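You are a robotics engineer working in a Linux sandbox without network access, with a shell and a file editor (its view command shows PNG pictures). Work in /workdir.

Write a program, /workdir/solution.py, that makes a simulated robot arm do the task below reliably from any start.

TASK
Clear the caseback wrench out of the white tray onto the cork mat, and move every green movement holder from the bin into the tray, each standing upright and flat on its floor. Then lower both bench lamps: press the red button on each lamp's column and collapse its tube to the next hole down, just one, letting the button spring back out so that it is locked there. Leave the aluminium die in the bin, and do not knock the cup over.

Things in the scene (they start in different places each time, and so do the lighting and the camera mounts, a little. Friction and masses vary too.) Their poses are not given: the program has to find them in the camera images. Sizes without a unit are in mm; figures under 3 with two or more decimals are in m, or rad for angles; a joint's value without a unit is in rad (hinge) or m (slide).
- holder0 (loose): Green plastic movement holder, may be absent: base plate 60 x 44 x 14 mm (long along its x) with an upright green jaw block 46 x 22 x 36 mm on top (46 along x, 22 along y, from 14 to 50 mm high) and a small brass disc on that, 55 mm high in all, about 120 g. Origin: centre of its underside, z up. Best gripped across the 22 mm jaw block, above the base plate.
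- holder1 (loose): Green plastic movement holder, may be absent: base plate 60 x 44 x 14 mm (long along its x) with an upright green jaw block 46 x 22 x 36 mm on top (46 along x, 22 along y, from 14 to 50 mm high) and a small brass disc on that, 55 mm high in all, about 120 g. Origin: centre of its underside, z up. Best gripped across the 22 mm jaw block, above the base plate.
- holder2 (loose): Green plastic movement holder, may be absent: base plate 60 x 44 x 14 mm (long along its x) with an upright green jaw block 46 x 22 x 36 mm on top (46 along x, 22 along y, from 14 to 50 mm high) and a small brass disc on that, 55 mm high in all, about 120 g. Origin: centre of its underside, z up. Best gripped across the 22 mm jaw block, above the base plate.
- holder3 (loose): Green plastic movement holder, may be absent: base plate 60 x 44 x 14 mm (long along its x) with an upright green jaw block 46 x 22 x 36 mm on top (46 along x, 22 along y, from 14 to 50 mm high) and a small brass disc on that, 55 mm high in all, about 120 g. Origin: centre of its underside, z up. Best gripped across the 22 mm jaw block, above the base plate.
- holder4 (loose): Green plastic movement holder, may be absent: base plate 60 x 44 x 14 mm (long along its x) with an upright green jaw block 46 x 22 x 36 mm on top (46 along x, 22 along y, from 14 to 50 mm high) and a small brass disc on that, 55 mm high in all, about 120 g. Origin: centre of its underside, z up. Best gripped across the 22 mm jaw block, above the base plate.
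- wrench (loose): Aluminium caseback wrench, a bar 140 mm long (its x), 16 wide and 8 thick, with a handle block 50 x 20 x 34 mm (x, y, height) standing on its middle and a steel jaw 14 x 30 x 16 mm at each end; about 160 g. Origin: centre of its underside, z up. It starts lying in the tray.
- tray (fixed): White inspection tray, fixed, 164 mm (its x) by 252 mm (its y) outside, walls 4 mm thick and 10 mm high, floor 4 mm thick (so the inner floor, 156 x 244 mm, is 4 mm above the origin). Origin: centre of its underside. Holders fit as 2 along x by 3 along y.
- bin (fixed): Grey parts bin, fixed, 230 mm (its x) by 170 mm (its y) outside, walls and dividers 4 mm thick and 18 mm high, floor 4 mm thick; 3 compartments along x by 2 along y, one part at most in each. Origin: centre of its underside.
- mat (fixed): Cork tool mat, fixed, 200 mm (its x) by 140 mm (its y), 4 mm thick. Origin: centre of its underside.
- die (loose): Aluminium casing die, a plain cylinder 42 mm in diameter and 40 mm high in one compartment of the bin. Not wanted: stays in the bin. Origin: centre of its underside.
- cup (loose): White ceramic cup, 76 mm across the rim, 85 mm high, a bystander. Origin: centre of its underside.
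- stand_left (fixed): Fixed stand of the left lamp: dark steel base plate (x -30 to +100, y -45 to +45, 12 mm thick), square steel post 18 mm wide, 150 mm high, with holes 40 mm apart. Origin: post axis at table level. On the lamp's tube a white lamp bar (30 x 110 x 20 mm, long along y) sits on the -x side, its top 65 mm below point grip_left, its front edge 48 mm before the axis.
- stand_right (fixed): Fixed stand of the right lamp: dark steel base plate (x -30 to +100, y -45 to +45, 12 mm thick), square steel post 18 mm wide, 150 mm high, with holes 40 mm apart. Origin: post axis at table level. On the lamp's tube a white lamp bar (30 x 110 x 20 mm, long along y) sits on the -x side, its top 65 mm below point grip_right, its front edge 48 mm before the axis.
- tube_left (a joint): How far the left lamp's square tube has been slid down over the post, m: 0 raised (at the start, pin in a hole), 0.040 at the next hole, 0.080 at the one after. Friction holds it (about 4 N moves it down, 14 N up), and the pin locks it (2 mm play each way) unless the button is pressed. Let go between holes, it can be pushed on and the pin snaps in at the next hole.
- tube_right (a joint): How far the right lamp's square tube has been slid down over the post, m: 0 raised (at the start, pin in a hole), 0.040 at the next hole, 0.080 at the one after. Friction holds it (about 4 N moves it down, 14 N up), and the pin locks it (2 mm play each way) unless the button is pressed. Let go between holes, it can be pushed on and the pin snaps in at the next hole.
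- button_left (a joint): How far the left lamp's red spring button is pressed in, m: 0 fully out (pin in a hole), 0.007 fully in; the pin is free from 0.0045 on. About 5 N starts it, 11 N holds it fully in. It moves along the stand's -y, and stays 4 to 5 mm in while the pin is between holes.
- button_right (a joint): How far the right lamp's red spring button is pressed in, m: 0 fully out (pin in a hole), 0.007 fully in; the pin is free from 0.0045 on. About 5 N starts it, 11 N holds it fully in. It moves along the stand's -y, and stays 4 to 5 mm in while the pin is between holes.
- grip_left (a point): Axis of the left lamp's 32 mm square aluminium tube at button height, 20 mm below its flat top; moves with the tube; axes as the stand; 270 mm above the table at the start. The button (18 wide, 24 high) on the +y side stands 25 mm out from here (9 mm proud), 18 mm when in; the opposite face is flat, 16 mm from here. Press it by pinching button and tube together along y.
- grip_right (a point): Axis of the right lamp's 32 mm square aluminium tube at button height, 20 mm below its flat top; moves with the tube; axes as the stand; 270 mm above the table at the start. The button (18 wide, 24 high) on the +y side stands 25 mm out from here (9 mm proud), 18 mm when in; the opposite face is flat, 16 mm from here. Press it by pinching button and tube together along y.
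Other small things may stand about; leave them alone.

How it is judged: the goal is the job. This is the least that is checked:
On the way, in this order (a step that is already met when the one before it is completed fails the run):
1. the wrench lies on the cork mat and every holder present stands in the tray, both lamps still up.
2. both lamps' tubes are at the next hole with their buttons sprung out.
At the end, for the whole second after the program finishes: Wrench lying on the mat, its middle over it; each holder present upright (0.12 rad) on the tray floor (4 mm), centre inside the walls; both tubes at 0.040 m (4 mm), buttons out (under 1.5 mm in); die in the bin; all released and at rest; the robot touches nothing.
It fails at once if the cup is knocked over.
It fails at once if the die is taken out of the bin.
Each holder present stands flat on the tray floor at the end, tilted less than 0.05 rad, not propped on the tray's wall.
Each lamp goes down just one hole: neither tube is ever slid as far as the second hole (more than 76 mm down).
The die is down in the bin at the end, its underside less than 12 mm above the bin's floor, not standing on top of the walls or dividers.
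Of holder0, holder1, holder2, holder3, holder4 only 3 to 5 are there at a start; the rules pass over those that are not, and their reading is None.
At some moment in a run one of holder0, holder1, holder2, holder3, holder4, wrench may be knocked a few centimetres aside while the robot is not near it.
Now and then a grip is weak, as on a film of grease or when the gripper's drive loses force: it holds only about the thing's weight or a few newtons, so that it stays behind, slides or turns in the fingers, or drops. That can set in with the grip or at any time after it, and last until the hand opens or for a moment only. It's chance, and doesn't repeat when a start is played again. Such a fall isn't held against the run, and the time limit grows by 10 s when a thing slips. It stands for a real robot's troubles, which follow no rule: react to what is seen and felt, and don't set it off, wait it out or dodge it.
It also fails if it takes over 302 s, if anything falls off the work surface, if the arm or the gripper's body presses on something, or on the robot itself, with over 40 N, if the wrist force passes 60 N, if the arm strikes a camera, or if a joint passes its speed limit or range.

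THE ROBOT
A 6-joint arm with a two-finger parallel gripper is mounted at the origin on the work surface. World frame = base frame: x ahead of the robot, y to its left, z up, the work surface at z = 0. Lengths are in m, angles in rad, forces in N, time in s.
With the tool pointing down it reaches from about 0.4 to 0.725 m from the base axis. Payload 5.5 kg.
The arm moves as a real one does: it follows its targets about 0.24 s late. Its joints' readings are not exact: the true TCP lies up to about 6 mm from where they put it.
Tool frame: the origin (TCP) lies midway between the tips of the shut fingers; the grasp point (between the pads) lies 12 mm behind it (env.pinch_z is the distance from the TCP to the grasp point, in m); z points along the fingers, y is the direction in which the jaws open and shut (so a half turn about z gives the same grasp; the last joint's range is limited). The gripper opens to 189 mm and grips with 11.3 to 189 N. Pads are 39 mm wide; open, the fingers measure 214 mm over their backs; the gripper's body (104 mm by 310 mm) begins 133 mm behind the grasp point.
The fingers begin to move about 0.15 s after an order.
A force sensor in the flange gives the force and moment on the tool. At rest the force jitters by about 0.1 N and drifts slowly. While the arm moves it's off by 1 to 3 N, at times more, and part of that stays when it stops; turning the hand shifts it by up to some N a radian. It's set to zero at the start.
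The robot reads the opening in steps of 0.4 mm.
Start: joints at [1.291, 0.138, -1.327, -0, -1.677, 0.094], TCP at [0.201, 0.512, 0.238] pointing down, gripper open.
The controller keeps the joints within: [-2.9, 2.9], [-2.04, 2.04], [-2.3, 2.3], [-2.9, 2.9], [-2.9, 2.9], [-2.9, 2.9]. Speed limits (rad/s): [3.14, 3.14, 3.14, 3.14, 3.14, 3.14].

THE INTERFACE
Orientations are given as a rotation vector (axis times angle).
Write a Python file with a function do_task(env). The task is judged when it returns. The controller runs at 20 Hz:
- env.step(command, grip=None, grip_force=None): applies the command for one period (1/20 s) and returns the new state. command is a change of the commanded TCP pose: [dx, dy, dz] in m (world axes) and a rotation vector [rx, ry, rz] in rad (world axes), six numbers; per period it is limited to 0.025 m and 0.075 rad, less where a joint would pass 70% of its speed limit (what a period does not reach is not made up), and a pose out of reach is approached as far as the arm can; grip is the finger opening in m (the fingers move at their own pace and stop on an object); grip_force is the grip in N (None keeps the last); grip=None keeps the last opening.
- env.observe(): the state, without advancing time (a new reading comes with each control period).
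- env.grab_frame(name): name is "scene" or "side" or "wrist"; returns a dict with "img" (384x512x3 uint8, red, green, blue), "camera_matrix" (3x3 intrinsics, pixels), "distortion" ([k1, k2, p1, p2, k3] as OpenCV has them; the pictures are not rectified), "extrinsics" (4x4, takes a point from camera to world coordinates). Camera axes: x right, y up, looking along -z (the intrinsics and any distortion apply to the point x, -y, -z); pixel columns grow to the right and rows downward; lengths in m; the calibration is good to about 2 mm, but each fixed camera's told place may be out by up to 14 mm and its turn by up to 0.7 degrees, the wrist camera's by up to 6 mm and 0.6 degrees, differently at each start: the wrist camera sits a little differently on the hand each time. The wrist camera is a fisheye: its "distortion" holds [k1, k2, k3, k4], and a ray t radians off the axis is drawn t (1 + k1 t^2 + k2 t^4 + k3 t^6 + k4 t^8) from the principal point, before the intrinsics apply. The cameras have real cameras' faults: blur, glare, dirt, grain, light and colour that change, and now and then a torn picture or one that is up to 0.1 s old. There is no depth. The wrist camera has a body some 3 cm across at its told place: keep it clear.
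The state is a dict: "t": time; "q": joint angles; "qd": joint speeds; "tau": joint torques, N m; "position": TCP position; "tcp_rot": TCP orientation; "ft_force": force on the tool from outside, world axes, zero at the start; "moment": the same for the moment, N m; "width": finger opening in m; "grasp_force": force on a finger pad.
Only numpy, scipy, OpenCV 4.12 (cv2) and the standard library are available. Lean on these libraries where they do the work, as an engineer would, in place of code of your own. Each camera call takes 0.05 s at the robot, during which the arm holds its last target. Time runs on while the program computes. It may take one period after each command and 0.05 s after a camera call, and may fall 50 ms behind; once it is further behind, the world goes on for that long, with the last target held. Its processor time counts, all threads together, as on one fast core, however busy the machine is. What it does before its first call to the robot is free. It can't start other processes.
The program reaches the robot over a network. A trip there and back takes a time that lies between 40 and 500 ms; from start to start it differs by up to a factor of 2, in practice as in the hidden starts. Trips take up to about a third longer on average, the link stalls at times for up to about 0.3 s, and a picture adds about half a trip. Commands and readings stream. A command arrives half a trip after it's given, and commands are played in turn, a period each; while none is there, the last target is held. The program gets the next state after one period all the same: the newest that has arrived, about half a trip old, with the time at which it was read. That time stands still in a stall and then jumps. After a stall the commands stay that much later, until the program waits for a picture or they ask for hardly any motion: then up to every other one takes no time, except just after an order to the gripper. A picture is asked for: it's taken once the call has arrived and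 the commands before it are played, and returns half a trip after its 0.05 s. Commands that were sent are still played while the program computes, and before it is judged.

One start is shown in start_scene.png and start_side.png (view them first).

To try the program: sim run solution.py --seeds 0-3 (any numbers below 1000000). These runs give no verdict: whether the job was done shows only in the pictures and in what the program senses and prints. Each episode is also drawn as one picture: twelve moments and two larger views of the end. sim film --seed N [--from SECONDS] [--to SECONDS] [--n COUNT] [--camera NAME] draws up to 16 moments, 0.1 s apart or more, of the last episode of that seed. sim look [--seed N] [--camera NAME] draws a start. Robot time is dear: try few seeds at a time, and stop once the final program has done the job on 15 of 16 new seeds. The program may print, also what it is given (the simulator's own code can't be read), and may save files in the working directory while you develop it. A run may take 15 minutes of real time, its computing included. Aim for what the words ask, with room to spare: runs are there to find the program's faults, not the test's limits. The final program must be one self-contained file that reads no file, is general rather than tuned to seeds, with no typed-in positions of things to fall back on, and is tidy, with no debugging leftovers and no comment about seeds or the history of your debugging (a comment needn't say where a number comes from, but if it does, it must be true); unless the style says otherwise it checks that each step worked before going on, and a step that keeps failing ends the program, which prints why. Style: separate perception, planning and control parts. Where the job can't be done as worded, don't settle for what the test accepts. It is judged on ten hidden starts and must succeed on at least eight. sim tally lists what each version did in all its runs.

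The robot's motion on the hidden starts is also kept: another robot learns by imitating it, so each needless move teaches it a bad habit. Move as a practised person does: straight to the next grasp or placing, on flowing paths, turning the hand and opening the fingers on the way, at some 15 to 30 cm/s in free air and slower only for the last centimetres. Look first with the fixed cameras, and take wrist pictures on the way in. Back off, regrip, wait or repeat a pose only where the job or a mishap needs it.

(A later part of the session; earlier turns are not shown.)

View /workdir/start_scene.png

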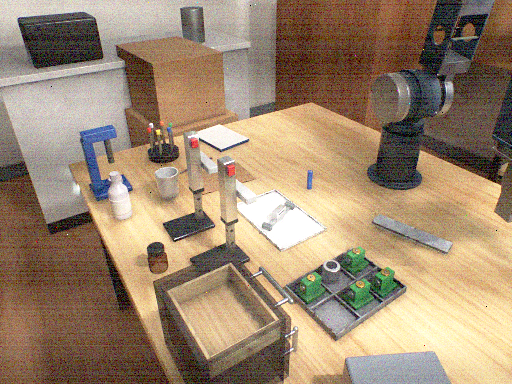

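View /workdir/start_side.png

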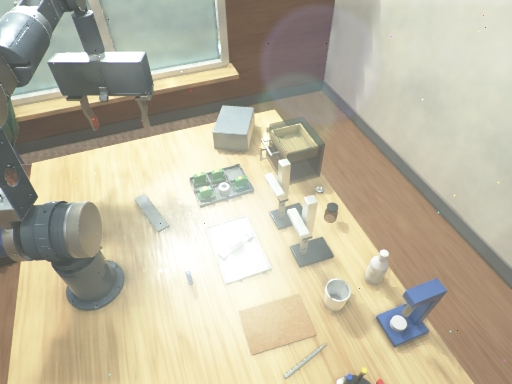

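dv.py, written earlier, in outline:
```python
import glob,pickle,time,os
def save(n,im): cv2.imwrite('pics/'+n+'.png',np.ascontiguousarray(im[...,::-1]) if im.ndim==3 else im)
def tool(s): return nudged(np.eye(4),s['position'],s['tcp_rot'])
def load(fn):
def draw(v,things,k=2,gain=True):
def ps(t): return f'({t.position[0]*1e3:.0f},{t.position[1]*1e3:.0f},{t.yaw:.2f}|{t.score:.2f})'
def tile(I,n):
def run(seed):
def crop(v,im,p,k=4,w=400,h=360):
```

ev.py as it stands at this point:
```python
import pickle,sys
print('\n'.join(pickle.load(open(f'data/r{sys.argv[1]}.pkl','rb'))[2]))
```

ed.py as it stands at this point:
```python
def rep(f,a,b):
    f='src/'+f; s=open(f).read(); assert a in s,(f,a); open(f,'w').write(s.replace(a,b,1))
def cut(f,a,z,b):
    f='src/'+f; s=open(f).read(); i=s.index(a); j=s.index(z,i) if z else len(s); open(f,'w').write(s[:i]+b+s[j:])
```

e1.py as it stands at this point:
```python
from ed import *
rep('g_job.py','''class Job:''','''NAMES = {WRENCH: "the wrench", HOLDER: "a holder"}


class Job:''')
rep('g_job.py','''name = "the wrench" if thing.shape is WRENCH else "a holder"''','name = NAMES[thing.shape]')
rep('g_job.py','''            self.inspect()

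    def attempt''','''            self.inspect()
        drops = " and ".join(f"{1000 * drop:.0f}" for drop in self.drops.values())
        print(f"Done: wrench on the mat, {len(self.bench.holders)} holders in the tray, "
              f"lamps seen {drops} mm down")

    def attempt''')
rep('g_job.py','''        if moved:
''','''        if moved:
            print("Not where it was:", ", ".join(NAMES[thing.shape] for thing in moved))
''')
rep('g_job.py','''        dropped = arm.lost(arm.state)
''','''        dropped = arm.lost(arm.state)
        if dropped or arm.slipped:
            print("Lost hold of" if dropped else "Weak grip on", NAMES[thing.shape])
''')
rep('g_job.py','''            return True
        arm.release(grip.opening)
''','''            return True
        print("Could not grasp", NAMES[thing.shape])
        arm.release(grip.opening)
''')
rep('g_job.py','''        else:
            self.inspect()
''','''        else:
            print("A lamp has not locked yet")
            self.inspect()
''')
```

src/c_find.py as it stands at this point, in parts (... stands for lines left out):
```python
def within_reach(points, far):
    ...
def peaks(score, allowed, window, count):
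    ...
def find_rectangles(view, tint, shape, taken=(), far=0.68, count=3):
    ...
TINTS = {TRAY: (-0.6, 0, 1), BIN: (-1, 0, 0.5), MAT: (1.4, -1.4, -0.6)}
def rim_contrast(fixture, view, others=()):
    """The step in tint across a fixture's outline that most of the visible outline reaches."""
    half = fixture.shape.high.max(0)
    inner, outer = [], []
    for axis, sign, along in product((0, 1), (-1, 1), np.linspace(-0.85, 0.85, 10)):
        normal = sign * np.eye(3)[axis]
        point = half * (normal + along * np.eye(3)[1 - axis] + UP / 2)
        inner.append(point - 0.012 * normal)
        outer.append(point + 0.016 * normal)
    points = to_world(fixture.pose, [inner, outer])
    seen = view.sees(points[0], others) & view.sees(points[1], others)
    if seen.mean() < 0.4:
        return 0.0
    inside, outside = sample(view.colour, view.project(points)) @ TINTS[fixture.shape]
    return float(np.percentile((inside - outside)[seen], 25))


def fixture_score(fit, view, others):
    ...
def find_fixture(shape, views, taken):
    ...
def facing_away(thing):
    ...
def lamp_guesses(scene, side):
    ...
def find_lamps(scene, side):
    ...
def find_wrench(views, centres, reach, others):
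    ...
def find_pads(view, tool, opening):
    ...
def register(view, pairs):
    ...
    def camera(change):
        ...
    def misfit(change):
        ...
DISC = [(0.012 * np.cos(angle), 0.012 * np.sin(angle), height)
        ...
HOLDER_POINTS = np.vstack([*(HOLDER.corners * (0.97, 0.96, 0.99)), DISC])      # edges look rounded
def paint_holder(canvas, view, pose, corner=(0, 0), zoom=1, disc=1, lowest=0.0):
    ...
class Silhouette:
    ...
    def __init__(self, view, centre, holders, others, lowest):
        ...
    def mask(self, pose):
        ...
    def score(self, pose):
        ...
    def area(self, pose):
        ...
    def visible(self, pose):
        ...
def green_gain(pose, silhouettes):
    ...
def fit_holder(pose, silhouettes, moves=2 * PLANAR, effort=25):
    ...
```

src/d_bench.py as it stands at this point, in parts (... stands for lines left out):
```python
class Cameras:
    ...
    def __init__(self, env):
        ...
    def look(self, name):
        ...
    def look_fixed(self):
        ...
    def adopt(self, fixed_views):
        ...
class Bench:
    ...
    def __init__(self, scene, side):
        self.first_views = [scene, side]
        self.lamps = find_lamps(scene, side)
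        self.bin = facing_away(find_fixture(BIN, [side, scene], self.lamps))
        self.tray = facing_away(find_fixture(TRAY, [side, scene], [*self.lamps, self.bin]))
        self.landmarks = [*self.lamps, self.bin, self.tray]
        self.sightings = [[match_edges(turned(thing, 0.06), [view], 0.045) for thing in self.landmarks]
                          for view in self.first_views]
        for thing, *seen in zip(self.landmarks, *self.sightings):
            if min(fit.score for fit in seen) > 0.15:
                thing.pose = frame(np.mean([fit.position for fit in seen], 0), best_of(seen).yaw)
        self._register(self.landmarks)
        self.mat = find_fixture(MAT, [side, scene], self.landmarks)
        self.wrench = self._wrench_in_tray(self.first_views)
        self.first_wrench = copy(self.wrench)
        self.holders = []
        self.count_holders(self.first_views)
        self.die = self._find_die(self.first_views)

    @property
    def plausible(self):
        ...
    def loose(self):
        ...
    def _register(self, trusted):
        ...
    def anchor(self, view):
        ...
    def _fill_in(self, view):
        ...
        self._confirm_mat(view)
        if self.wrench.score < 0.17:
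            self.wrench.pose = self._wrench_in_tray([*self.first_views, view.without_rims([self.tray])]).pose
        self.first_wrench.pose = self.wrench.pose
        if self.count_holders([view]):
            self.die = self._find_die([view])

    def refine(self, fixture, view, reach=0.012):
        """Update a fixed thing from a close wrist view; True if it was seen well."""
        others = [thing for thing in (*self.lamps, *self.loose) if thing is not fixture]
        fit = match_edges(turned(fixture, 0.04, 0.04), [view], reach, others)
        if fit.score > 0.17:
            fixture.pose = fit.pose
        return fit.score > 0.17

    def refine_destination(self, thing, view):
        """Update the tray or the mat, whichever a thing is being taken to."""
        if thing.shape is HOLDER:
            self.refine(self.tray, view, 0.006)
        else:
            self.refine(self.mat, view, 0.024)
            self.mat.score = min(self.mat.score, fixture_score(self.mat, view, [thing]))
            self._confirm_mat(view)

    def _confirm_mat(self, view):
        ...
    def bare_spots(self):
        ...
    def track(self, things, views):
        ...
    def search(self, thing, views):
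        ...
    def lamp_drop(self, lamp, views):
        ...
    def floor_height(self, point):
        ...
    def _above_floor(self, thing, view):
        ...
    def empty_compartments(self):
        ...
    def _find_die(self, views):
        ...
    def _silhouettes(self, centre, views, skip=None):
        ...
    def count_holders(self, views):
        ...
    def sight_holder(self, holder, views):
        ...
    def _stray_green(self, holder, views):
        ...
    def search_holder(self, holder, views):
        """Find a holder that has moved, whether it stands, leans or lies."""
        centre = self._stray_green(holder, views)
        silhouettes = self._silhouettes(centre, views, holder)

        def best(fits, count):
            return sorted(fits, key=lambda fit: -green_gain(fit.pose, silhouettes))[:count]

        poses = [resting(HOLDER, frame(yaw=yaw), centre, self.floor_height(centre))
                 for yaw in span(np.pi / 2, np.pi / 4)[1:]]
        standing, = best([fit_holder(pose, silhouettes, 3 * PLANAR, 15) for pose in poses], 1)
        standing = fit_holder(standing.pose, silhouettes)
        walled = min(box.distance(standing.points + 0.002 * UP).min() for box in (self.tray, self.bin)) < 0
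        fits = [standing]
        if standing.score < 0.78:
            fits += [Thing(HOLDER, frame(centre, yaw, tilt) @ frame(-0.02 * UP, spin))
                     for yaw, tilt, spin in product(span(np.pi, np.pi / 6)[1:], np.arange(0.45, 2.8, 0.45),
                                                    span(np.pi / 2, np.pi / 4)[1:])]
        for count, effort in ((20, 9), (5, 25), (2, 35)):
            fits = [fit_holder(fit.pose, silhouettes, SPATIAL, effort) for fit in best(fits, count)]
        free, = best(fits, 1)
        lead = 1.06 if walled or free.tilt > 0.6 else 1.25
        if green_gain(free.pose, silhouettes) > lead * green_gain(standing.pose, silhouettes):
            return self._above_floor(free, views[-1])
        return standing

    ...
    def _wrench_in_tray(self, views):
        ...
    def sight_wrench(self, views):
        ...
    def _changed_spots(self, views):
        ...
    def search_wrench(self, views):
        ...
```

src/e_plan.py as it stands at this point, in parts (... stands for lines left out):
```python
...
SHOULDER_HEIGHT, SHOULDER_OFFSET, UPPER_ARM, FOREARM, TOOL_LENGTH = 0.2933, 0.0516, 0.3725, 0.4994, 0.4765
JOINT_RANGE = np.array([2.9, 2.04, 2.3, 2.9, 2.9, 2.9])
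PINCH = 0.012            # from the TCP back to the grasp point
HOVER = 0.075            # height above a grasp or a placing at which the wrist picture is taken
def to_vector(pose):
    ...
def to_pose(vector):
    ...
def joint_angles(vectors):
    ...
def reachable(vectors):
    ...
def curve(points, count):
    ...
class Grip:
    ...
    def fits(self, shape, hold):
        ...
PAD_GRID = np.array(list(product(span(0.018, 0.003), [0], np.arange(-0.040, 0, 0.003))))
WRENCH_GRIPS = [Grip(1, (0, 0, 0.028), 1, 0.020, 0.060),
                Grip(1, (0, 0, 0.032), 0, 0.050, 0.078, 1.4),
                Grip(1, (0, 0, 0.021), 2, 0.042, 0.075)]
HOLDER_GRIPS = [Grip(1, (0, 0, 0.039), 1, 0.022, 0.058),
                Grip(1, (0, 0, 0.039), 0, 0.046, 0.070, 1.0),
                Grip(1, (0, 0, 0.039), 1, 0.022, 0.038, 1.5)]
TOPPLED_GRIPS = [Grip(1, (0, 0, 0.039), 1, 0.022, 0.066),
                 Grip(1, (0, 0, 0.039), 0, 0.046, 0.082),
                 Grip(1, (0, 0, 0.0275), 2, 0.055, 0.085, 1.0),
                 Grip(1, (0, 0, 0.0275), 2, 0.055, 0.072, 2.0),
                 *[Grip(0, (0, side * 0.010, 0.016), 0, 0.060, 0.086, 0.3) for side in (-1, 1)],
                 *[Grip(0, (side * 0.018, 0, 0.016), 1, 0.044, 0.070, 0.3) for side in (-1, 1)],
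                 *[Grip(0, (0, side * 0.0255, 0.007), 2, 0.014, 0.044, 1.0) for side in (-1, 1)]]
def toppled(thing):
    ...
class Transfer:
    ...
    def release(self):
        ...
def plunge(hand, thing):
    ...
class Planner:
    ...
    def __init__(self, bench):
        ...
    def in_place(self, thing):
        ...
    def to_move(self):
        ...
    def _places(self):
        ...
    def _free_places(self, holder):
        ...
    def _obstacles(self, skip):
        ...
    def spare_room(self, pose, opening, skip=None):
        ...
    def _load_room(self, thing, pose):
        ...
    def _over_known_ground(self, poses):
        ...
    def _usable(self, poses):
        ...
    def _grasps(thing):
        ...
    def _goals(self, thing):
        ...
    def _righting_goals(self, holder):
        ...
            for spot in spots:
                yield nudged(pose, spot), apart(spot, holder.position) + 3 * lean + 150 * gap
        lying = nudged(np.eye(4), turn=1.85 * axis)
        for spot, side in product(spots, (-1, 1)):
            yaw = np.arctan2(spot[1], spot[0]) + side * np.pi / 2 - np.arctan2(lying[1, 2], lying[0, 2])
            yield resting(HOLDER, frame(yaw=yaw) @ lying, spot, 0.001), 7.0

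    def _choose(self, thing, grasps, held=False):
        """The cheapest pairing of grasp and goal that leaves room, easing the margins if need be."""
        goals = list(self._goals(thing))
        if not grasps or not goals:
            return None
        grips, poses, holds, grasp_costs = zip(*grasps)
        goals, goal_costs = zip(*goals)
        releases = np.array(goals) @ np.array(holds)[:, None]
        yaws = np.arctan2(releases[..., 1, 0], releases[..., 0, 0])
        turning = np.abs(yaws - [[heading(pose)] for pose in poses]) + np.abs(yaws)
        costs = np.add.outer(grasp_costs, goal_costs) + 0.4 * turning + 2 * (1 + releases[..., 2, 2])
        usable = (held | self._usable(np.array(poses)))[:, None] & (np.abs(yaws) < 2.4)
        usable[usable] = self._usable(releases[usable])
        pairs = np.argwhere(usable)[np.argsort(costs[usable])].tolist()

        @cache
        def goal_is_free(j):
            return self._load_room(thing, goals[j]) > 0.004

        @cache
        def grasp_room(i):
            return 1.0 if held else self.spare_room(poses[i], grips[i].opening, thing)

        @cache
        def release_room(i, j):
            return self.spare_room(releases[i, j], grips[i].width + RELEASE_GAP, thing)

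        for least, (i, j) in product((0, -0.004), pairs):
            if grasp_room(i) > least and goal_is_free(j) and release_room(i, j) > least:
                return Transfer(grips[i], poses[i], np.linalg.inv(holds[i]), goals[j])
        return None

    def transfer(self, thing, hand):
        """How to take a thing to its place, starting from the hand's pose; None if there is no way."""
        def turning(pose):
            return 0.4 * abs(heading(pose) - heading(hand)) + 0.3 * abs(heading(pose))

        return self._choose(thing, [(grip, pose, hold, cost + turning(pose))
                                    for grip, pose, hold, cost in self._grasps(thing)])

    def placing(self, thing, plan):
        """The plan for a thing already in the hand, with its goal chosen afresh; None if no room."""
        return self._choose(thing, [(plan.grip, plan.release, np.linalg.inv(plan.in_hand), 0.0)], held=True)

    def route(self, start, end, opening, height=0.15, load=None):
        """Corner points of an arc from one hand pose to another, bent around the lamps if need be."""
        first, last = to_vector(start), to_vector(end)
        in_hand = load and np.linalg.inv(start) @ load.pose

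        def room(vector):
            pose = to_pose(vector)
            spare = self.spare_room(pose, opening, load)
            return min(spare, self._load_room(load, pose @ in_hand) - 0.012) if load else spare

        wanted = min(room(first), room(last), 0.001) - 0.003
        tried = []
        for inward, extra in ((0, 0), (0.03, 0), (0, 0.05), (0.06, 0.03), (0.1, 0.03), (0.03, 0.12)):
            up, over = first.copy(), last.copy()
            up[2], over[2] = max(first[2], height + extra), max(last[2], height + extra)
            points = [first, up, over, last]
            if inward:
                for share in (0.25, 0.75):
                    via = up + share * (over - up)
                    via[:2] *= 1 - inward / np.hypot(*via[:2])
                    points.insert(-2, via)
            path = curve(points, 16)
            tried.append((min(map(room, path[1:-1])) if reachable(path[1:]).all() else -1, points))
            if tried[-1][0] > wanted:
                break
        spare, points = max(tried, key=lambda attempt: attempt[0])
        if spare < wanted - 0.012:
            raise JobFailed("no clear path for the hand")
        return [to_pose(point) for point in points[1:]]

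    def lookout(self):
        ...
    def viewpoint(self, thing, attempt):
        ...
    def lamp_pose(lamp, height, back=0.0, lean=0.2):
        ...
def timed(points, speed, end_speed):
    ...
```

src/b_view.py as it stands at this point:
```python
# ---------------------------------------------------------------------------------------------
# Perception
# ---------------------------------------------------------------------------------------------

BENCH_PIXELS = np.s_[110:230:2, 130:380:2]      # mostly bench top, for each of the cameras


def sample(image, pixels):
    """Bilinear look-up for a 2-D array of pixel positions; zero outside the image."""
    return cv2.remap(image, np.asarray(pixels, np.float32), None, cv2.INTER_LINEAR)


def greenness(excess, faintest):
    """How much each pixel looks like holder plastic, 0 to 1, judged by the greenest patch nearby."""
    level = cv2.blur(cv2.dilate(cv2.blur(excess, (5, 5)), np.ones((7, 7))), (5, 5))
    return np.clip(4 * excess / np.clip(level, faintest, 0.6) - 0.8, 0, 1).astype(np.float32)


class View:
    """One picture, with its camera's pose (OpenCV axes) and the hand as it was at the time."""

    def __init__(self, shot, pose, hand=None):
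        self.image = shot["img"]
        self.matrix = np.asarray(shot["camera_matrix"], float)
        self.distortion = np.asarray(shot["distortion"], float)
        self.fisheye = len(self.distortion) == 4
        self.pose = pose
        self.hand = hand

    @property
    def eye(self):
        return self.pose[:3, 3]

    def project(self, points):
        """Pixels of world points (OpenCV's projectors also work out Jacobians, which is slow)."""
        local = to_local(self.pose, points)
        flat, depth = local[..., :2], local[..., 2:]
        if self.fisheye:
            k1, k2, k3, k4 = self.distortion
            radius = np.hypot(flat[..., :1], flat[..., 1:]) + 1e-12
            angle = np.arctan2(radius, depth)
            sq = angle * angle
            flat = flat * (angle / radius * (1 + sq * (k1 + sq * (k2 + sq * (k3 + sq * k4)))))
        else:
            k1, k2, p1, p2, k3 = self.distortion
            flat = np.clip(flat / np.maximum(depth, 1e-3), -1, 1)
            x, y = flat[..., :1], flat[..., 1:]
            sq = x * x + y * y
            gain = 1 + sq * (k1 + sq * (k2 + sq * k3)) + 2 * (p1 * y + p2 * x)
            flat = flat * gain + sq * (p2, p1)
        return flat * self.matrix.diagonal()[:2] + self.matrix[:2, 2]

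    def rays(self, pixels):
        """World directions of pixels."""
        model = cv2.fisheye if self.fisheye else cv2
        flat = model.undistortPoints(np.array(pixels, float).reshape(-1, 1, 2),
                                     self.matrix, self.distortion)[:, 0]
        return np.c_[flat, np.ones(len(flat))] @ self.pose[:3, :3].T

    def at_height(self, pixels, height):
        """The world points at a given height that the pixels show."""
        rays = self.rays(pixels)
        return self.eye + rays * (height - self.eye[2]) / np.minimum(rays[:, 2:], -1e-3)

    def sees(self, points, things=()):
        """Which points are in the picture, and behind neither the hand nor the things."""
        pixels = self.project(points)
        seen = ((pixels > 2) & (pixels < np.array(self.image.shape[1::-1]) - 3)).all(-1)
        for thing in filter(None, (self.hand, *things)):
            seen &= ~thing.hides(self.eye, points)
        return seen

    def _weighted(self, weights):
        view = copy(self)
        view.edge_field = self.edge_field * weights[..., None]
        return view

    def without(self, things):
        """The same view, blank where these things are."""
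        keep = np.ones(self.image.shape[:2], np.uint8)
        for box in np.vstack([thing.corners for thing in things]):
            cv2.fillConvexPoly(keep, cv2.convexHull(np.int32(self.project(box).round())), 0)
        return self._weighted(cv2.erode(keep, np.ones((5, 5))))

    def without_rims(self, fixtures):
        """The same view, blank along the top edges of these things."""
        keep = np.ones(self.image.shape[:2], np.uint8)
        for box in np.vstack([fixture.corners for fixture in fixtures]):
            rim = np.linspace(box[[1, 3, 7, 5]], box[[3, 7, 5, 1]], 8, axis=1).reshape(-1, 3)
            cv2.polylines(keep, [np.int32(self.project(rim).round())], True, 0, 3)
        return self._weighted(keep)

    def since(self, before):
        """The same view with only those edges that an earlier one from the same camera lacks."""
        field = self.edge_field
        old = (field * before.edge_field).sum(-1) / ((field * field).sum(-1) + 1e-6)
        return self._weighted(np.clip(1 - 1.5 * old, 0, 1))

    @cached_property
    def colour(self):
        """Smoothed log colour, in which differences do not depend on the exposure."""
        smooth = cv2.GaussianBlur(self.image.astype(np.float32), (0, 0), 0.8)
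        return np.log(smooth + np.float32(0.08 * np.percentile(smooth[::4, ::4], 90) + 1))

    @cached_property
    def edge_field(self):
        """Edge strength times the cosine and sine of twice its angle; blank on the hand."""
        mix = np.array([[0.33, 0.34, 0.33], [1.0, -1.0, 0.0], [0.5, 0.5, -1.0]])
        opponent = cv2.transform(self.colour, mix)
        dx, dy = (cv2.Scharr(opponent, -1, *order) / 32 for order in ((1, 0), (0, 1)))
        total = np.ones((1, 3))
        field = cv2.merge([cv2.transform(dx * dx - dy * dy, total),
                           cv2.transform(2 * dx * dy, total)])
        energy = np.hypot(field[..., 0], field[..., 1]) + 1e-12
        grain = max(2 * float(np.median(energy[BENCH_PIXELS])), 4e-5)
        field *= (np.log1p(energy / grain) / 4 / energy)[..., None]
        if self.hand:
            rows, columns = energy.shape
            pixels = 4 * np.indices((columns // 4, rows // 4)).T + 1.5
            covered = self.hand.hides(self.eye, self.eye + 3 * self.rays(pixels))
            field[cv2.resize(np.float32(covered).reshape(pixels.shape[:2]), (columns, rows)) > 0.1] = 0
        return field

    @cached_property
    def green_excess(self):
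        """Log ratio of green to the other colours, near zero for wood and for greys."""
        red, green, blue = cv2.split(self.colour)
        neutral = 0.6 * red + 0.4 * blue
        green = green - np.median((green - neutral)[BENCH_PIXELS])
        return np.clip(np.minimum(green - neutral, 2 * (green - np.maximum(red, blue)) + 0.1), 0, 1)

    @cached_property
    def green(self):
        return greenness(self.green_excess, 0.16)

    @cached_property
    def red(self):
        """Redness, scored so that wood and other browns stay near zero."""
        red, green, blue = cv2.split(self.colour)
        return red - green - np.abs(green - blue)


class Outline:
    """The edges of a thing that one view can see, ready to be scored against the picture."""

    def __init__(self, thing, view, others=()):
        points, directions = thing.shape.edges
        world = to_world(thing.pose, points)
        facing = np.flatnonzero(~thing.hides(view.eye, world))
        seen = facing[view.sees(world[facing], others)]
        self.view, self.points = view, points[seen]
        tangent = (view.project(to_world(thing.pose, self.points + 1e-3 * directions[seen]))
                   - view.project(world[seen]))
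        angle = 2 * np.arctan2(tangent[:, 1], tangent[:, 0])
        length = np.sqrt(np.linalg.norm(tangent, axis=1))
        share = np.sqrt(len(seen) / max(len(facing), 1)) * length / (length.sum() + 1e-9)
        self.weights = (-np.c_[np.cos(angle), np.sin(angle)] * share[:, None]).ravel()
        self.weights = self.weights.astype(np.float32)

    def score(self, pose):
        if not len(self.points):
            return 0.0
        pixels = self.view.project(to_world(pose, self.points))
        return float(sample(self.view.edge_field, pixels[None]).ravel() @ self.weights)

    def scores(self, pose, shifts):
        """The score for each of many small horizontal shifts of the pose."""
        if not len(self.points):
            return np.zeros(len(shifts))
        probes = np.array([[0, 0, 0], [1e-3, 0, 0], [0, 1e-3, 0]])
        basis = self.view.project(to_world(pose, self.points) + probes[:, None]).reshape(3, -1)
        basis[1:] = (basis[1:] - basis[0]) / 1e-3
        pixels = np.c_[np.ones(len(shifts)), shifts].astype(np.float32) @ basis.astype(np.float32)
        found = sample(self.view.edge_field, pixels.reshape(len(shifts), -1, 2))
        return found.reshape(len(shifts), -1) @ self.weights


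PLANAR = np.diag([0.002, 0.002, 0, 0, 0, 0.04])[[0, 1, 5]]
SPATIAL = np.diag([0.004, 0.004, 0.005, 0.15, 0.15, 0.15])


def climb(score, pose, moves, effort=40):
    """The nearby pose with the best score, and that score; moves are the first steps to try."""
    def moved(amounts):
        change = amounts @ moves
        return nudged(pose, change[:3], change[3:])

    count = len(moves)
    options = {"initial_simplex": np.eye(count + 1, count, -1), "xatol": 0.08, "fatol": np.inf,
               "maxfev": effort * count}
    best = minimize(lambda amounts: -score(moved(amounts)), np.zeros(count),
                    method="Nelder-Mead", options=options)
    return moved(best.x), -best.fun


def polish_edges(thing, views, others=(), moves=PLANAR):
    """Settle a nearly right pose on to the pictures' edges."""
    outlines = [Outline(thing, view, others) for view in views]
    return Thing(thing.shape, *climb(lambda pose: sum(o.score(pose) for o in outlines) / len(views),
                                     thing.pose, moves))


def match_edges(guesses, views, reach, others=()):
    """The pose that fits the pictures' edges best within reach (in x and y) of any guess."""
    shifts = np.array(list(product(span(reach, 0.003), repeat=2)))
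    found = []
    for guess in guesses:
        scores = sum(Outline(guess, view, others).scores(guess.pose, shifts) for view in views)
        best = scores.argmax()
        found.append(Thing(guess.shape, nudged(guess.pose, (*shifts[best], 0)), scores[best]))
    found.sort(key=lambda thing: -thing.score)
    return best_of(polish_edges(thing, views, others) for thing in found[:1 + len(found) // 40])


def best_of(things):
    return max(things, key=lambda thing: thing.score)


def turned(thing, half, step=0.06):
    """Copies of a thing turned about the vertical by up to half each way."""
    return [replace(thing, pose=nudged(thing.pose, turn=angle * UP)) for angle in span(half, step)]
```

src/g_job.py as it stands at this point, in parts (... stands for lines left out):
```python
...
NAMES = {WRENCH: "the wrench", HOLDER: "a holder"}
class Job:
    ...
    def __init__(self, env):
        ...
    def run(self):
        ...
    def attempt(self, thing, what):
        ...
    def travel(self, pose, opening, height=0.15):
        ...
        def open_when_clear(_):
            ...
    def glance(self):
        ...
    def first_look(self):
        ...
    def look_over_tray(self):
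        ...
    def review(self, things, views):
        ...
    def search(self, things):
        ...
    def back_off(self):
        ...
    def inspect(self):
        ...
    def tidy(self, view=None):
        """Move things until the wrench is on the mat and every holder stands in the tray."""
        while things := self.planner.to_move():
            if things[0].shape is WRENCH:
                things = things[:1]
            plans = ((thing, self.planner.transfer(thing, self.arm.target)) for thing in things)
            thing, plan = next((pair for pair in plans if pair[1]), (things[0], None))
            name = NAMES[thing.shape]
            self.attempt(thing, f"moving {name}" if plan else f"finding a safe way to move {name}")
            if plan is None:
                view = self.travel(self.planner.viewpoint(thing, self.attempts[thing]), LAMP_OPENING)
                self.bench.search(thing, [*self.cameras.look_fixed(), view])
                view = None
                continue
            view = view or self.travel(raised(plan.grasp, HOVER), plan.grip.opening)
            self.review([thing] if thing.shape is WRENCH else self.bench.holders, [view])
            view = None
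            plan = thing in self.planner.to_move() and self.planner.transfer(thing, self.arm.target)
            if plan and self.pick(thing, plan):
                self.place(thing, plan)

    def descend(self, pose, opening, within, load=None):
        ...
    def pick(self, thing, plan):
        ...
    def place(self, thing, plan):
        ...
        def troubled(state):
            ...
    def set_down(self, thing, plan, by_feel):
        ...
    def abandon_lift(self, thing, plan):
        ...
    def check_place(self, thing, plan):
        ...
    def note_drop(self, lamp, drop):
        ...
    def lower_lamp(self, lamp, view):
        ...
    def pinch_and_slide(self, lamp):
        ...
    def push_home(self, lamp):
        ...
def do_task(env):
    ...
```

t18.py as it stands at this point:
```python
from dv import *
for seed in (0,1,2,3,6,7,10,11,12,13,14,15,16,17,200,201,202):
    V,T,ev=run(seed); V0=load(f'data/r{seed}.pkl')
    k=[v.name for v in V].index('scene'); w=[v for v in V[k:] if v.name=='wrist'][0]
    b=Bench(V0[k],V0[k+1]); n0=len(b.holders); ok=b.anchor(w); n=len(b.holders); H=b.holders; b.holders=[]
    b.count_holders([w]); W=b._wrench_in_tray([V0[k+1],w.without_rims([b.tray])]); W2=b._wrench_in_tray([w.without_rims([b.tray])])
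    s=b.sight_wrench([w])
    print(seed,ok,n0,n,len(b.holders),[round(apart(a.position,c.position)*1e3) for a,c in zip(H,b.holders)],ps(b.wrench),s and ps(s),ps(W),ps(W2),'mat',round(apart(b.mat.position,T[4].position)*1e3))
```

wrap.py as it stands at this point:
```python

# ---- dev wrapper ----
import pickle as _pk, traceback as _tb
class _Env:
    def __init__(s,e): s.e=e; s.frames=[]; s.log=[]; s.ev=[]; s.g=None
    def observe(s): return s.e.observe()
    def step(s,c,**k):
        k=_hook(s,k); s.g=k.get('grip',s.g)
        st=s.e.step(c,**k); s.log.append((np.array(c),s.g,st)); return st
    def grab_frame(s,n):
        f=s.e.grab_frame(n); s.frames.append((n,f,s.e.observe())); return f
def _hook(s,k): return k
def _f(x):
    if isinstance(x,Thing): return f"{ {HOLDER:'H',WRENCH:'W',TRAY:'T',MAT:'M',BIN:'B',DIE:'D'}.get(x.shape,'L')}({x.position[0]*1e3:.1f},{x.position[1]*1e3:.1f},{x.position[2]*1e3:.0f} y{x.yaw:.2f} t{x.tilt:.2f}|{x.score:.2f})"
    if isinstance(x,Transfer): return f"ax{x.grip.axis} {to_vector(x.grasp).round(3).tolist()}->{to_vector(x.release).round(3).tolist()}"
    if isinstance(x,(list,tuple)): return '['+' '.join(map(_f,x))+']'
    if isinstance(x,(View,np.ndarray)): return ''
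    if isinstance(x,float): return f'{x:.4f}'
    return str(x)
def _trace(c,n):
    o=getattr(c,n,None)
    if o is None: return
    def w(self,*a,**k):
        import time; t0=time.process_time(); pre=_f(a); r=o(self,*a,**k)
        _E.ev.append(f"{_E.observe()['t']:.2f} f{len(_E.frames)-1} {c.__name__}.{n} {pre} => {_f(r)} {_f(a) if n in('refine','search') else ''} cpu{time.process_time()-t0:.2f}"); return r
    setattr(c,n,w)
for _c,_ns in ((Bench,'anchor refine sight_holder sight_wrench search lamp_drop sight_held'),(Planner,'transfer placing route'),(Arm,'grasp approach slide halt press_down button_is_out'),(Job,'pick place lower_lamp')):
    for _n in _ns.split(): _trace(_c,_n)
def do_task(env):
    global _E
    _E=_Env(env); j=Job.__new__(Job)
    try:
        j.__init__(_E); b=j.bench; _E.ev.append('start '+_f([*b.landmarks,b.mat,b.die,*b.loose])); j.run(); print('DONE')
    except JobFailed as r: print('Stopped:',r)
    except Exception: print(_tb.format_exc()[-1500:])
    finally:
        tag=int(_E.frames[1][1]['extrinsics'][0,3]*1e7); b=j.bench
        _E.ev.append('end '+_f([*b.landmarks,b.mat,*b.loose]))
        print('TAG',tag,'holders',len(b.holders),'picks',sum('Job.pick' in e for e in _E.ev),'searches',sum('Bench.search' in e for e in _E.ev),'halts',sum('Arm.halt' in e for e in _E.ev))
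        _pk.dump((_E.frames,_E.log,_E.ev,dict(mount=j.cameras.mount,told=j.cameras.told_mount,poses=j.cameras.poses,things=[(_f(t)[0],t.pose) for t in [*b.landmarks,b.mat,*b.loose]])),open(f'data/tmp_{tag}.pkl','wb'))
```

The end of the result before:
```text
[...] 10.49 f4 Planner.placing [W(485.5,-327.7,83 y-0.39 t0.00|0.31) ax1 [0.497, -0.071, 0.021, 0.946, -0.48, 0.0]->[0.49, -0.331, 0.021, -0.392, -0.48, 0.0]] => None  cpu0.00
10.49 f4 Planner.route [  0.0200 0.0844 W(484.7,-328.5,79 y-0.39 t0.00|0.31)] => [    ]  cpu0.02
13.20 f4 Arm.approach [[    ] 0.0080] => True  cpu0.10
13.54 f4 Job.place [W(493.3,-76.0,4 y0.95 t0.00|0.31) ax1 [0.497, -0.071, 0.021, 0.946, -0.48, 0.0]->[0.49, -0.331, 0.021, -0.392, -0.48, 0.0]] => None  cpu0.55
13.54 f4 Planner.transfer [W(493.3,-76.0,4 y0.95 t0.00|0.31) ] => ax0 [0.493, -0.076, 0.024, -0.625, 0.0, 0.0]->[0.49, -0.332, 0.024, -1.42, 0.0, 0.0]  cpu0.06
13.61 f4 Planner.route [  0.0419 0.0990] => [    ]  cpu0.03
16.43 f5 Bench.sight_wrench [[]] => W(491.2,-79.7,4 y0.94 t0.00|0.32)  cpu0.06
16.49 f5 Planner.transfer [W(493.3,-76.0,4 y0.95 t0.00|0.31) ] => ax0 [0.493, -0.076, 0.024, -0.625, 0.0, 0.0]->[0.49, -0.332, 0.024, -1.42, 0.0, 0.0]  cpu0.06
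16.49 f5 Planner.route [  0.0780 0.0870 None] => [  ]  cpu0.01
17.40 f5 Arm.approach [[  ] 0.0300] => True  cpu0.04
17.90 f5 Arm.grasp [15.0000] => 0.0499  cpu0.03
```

```bash
cd /workdir && cat > t20.py <<'E'
from dv import *
V,T,ev=run(308); V0=load('data/r308.pkl')
b=Bench(V0[1],V0[2])
for s in b.sightings: print([ps(t) for t in s])
print([ps(match_edges(turned(t,.06),[V[3]],.03)) for t in b.landmarks])
b.anchor(V[3])
for s in b.sightings: print([ps(t) for t in s])
print([ps(match_edges(turned(t,.06),[V[7]],.03)) for t in b.landmarks])
X=pickle.load(open('data/r308.pkl','rb'))[3]; print(np.linalg.inv(X['told'])@X['mount'])
h=b.holders[1]; h.pose=frame((.4177,.3063,.004),.02); b.holders=b.holders[:2]
for i in (8,9,10): print(V[i].name,ps(fit_holder(h.pose,b._silhouettes(h.middle,[V[i]],h))))
save('a',tile([crop(V[i],draw(V[i],[h,b.bin],4),b.bin.position,4,640,500) for i in (8,9,10,1,2,3)],3))
E
python3 t20.py
```

View /workdir/pics/a.png

```text
['(702,58,0.13|0.30)', '(676,-127,0.07|0.50)', '(499,266,0.09|0.43)', '(509,-14,-0.01|0.48)']
['(701,55,0.14|0.43)', '(676,-132,0.11|0.54)', '(496,268,0.06|0.49)', '(506,-18,-0.01|0.52)']
['(703,48,0.17|0.69)', '(675,-145,0.09|0.59)', '(495,264,0.11|0.23)', '(508,-32,-0.01|0.52)']
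['(701,45,0.14|0.30)', '(678,-140,0.08|0.50)', '(496,251,0.10|0.43)', '(509,-29,0.00|0.48)']
['(702,42,0.14|0.43)', '(677,-144,0.11|0.54)', '(496,256,0.06|0.49)', '(507,-31,-0.00|0.52)']
['(701,44,0.16|0.47)', '(674,-149,0.14|0.53)', '(495,266,0.08|0.74)', '(502,-26,-0.00|0.61)']
[[ 0.9999 -0.0108 -0.0026  0.0069]
 [ 0.0108  0.9999 -0.      0.0066]
 [ 0.0026 -0.      1.      0.0015]
 [ 0.      0.      0.      1.    ]]
scene (424,292,0.04|0.85)
side (418,295,0.10|0.89)
wrist (418,305,0.07|0.91)
```

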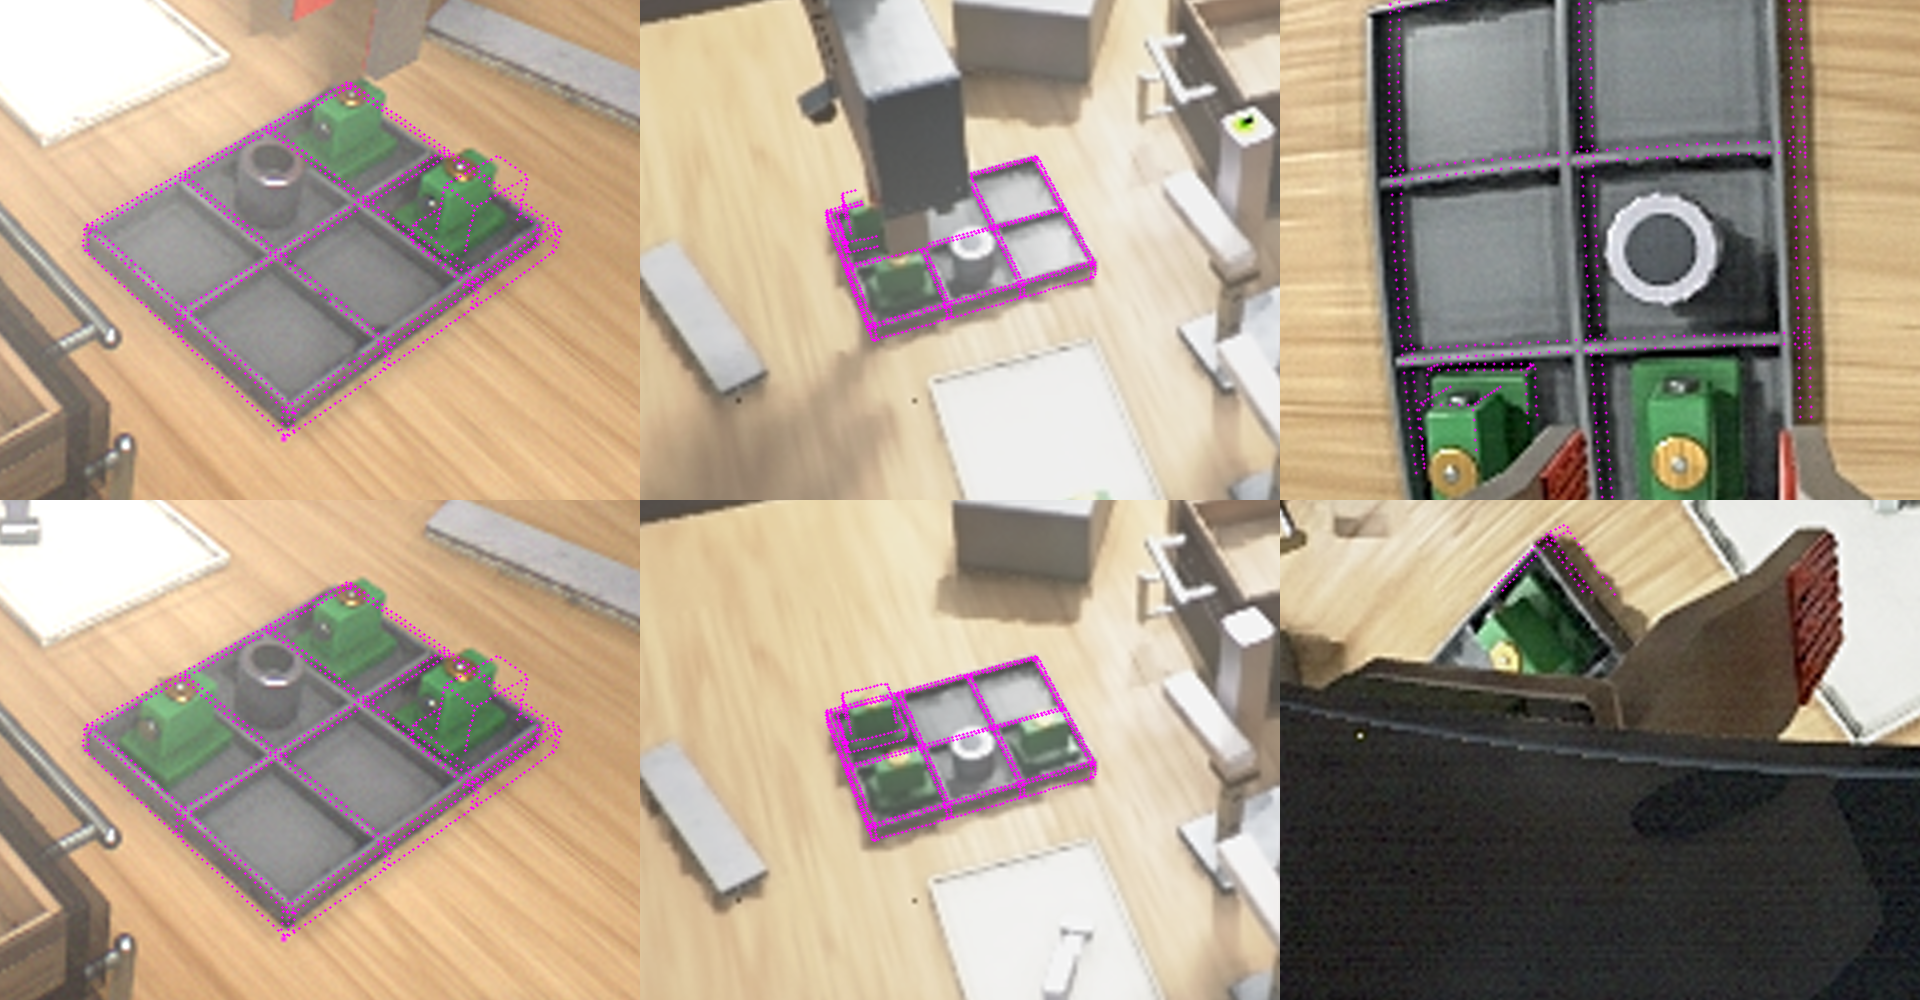

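```bash
cd /workdir && python3 ev.py 311 | tail -1 | cut -c1-220; cat > e1.py <<'E'
from ed import *
# mat
rep('c_find.py','''    if seen.mean() < 0.4:
        return 0.0''','''    if seen.mean() < 0.4:
        return -np.inf''')
rep('d_bench.py','''            self.mat.score = min(self.mat.score, fixture_score(self.mat, view, [thing]))
''','')
# keep the old goal
rep('e_plan.py','''    def _choose(self, thing, grasps, held=False):''','''    def _choose(self, thing, grasps, goals, held=False):''')
rep('e_plan.py','''        goals = list(self._goals(thing))
        if not grasps''','''        if not grasps''')
cut('e_plan.py','        return self._choose(thing, [(grip, pose, hold, cost + turning','    def route(','''        grasps = [(grip, pose, hold, cost + turning(pose)) for grip, pose, hold, cost in self._grasps(thing)]
        return self._choose(thing, grasps, list(self._goals(thing)))

    def placing(self, thing, plan):
        """The plan for a thing already in the hand, with its goal chosen afresh; None if no room."""
        goals = list(self._goals(thing))
        if self.in_place(Thing(thing.shape, plan.goal)):
            goals.append((plan.goal, 3.0))
        grasp = plan.grip, plan.release, np.linalg.inv(plan.in_hand), 0.0
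        return self._choose(thing, [grasp], goals, held=True)

''')
# bin survey and local alignment
rep('b_view.py','''    def _weighted(''','''    def moved(self, change):
        """The same picture, taken to come from a camera displaced by a transform."""
        view = copy(self)
        view.pose = change @ self.pose
        return view

    def _weighted(''')
rep('d_bench.py','''    def refine_destination(''','''    def survey_bin(self, view):
        """From the first close wrist view, correct the bin, its contents and the fixed cameras."""
        before = self.bin.pose
        contents = [thing for thing in (self.die, *self.holders) if self.bin.room(thing.middle) > 0]
        self.bin_surveyed = self.refine(self.bin, view, 0.018, 0.25)
        for thing in contents:
            thing.pose = self.bin.pose @ np.linalg.inv(before) @ thing.pose
        self._register(self.landmarks)

    def _aligned(self, views, point):
        """Both fixed views and a wrist view, made to agree on the bin or tray nearest to a point."""
        *fixed, wrist = views
        box = min(self.bin, self.tray, key=lambda box: box.distance(point))
        self.refine(box, wrist, 0.009, 0.3)
        sightings = [seen[self.landmarks.index(box)] for seen in self.sightings]
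        return [*(view.moved(frame(box.position - seen.position)) if seen.score > 0.25 else view
                  for view, seen in zip(fixed, sightings)), wrist]

    def refine_destination(''')
rep('d_bench.py','''view, reach=0.012):''','''view, reach=0.012, least=0.17):''')
rep('d_bench.py','''        if fit.score > 0.17:
            fixture.pose = fit.pose
        return fit.score > 0.17''','''        if fit.score > least:
            fixture.pose = fit.pose
        return fit.score > least''')
rep('d_bench.py','''        self.die = self._find_die(self.first_views)
''','''        self.die = self._find_die(self.first_views)
        self.bin_surveyed = False
''')
rep('d_bench.py','''        centre = self._stray_green(holder, views)
''','''        views = self._aligned(views, holder.position)
        centre = self._stray_green(holder, views)
''')
rep('d_bench.py','''        if green_gain(free.pose, silhouettes) > lead * green_gain(standing.pose, silhouettes):
            return self._above_floor(free, views[-1])
        return standing
''','''        if green_gain(free.pose, silhouettes) <= lead * green_gain(standing.pose, silhouettes):
            return standing
        # Views that disagree about the place can mimic a lean, though each shows the holder standing.
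        singly = [fit_holder(standing.pose, [silhouette], 3 * PLANAR) for silhouette in silhouettes
                  if silhouette.visible(standing.pose) > 0.4]
        if singly and np.mean([fit.score for fit in singly]) > max(0.8, free.score + 0.08):
            return singly[-1]
        return self._above_floor(free, views[-1])
''')
rep('g_job.py','''            self.review([thing] if''','''            if not self.bench.bin_surveyed and self.bench.bin.room(thing.middle) > 0:
                self.bench.survey_bin(view)
                self.cameras.adopt(self.bench.first_views)
            self.review([thing] if''')
E
grep -q survey_bin src/d_bench.py || python3 e1.py; cat > t21.py <<'E'
from dv import *
import re,sys
for seed in map(int,sys.argv[1:]):
    V,T,ev=run(seed); V0=load(f'data/r{seed}.pkl')
    k=[v.name for v in V].index('scene'); w=[v for v in V[k:] if v.name=='wrist'][0]
    b=Bench(V0[k],V0[k+1]); b.anchor(w); H0=b.holders
    hv=[v for v in V if v.name=='wrist' and b.bin.room(v.hand.position)>0 and v.hand.position[2]<.15]
    p=ps(b.bin); b.survey_bin(hv[0]); print(seed,'bin',p,ps(b.bin),b.bin_surveyed,[ps(match_edges(turned(b.bin,.04,.04),[v],.018,b.holders)) for v in hv[:3]])
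    P=lambda m:frame(np.array(list(map(float,m[:3])))/1e3,float(m[3]))
    pat=r'H\(([-\d.]+),([-\d.]+),([-\d.]+) y([-\d.]+)'
    def near(p): return min(b.holders,key=lambda h:apart(h.position,p[:3,3]))
    cur=None
    for e in ev:
        m=re.findall(pat,e)
        if 'Job.pick' in e and m: cur=near(P(m[0]))
        if 'Planner.placing' in e and m and 'None' not in e:
            x=eval(e.split('->')[-1].split('cpu')[0]); cur.pose=frame((x[0],x[1],.004),x[3])
        if 'Bench.search' in e and m:
            i=int(e.split()[1][1:]); vs=sorted(V[i-2:i+1],key=lambda v:v.name)
            for v,f in zip(vs,b.first_views): v.pose=f.pose
            h=cur if float(m[0][2])>70 else near(P(m[0])); h.pose=P(m[0]); b.search(h,vs)
            print('  was',e.split('None')[1][:48],'now',ps(h),round(h.position[2]*1e3),round(h.tilt,2))
E
python3 t21.py 308 311 15 16 201 202 10 0 2
```

```text
end [L(688.4,27.5,0 y0.10 t0.00|0.44) L(674.9,-136.6,0 y-0.14 t0.00|0.60) B(492.3,303.2,0 y-0.14 t0.00|0.47) T(487.0,-27.4,0 y0.05 t0.00|0.62) M(483.4,-329.6,0 y0.14 t0.00|0.33) W(483.4,-329.6,4 y0.14 t0.00|0.31) H(455.5
308 bin (497,257,0.06|0.49) (490,266,0.07|0.49) True ['(490,266,0.07|0.51)', '(495,266,0.08|0.74)', '(495,266,0.08|0.74)']
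  was  [H(431.2,281.2,22 y-2.61 t0.76|0.75) [  ]] cpu1 now (419,304,0.06|0.90) 4 0.0
  was  [H(417.4,279.2,36 y3.03 t1.63|0.63) [  ]] cpu0. now (418,303,0.04|0.92) 4 0.0
  was  [H(417.1,300.3,60 y-3.13 t2.68|0.68) [  ]] cpu1 now (418,302,0.07|0.92) 4 0.0
  was  [H(424.7,275.8,36 y3.09 t1.70|0.65) [  ]] cpu0. now (417,301,0.02|0.92) 4 0.0
  was  [H(420.0,276.5,35 y3.03 t1.61|0.62) [  ]] cpu1. now (418,301,0.02|0.90) 4 0.0
311 bin (492,303,-0.14|0.47) (489,301,-0.12|0.47) True ['(489,301,-0.12|0.39)', '(488,302,-0.14|0.41)', '(489,302,-0.13|0.58)']
  was  [H(404.8,257.0,4 y-0.08 t0.00|0.72) [  ]] cpu1. now (402,255,-0.12|0.79) 4 0.0
15 bin (511,267,-0.05|0.46) (505,270,-0.05|0.46) True ['(505,270,-0.05|0.55)', '(504,270,-0.05|0.42)', '(504,269,-0.05|0.43)']
  was  [H(578.5,151.1,13 y-0.67 t0.51|0.83) [  ]] cpu1 now (578,153,-0.67|0.87) 13 0.53
  was  [H(492.2,-86.3,4 y-0.10 t0.00|0.87) [  ]] cpu0. now (493,-86,-0.10|0.86) 4 0.0
  was  [H(496.5,151.0,24 y-2.99 t1.31|0.77) [  ]] cpu1 now (496,151,-3.00|0.76) 25 1.34
  was  [H(364.4,6.5,0 y1.46 t0.00|0.86) [  ]] cpu0.25 now (366,4,1.44|0.83) 0 0.0
  was  [H(373.6,1.0,0 y1.35 t0.00|0.84) [  ]] cpu0.29 now (502,-12,-0.13|0.81) 4 0.0
16 bin (513,261,0.11|0.53) (514,262,0.11|0.53) True ['(514,262,0.11|0.35)', '(513,262,0.10|0.48)', '(514,262,0.10|0.35)']
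  was  [H(585.4,185.9,59 y3.13 t2.83|0.75) [  ]] cpu1. now (585,196,0.20|0.96) 4 0.0
  was  [H(593.5,159.2,29 y0.20 t1.87|0.86) [  ]] cpu1. now (593,160,0.19|0.82) 28 1.86
  was  [H(593.5,159.8,29 y0.19 t1.84|0.86) [  ]] cpu1. now (593,160,-2.98|0.84) 28 1.84
  was  [H(593.5,159.2,27 y0.19 t1.83|0.84) [  ]] cpu0. now (592,160,0.20|0.79) 26 1.86
  was  [H(593.5,159.9,29 y0.19 t1.86|0.86) [  ]] cpu1. now (593,160,0.17|0.83) 28 1.85
  was  [H(594.0,159.2,28 y0.17 t1.84|0.84) [  ]] cpu1. now (593,160,0.18|0.80) 27 1.88
  was  [H(593.8,159.8,29 y0.18 t1.86|0.86) [  ]] cpu0. now (593,161,0.18|0.84) 28 1.84
  was  [H(593.7,159.1,28 y0.19 t1.84|0.84) [  ]] cpu0. now (592,161,0.18|0.79) 26 1.85
201 bin (515,286,0.02|0.55) (515,286,0.02|0.55) True ['(515,286,0.02|0.50)', '(515,287,0.02|0.51)', '(515,288,0.02|0.53)']
  was  [H(516.7,312.0,4 y0.03 t0.00|0.85) [  ]] cpu0.3 now (518,312,0.01|0.83) 4 0.0
  was  [H(476.0,47.6,4 y0.01 t0.00|0.84) [  ]] cpu0.31 now (475,48,0.04|0.82) 4 0.0
202 bin (497,282,0.10|0.39) (493,280,0.13|0.39) True ['(493,280,0.13|0.39)', '(496,284,0.10|0.60)', '(497,283,0.11|0.46)']
  was  [H(485.9,339.1,4 y0.03 t0.00|0.72) [  ]] cpu1.1 now (485,339,0.04|0.72) 4 0.0
10 bin (510,272,0.10|0.40) (507,269,0.10|0.40) True ['(507,269,0.10|0.49)', '(507,267,0.11|0.41)', '(507,267,0.12|0.40)']
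  was  [H(511.5,115.2,23 y0.01 t1.62|0.77) [  ]] cpu1. now (510,115,0.01|0.78) 24 1.63
  was  [H(375.9,-76.2,19 y-0.27 t1.78|0.85) [  ]] cpu0 now (375,-79,-0.21|0.85) 29 1.78
  was  [H(442.7,214.2,4 y0.16 t0.00|0.77) [  ]] cpu0.9 now (441,212,0.14|0.80) 4 0.0
  was  [H(373.4,-80.4,11 y-0.22 t1.66|0.82) [  ]] cpu0 now (372,-81,-0.22|0.76) 29 1.68
  was  [H(372.8,-76.2,16 y-0.25 t1.72|0.80) [  ]] cpu0 now (373,-77,-0.22|0.80) 27 1.72
  was  [H(357.3,-46.5,32 y-0.27 t2.87|0.80) [  ]] cpu1 now (362,-27,-0.30|0.81) 53 2.86
  was  [H(359.5,-38.7,12 y-0.24 t1.54|0.75) [  ]] cpu1 now (359,-37,-0.20|0.74) 25 1.54
  was  [H(373.5,-64.3,0 y0.00 t0.00|0.76) [  ]] cpu1.2 now (373,-65,-0.00|0.81) 0 0.0
  was  [H(389.7,-76.2,0 y-0.41 t0.00|0.66) [  ]] cpu1. now (392,-74,-0.52|0.68) 0 0.0
  was  [H(576.5,304.2,4 y0.05 t0.00|0.88) [  ]] cpu0.2 now (575,304,0.05|0.90) 4 0.0
0 bin (523,309,0.08|0.45) (517,307,0.07|0.45) True ['(517,307,0.07|0.41)', '(522,307,0.06|0.47)', '(521,308,0.06|0.47)']
  was  [H(590.4,356.5,4 y0.07 t0.00|0.64) [  ]] cpu0.3 now (587,356,0.05|0.78) 4 0.0
  was  [H(458.9,-23.4,4 y0.04 t0.00|0.59) [  ]] cpu0.3 now (458,-23,0.04|0.79) 4 0.0
  was  [H(471.8,-34.3,4 y3.00 t0.00|0.63) [  ]] cpu0.3 now (470,-34,-0.17|0.80) 4 0.0
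2 bin (510,297,-0.13|0.41) (510,298,-0.13|0.41) True ['(510,298,-0.13|0.42)', '(510,299,-0.13|0.64)', '(510,299,-0.13|0.57)']
  was  [H(508.8,-127.0,26 y-1.65 t1.72|0.24) [  ]] cpu now (486,-113,-0.13|0.81) 4 0.0
  was  [H(483.6,-117.1,4 y3.06 t0.00|0.64) [  ]] cpu0. now (485,-117,-0.10|0.79) 4 0.0
  was  [H(512.7,-52.4,31 y-1.86 t1.74|0.41) [  ]] cpu0 now (492,-41,-0.08|0.83) 4 0.0
  was  [H(485.9,-115.4,4 y3.08 t0.00|0.42) [  ]] cpu0. now (486,-116,-0.06|0.84) 4 0.0
  was  [H(489.9,-42.0,4 y-0.09 t0.00|0.62) [  ]] cpu0. now (489,-42,-0.07|0.83) 4 0.0
  was  [H(489.5,-42.1,4 y2.99 t0.00|0.55) [  ]] cpu0.3 now (490,-40,-0.08|0.81) 4 0.0
  was  [H(484.3,-117.9,4 y3.06 t0.00|0.42) [  ]] cpu0. now (484,-115,-0.12|0.80) 4 0.0
```

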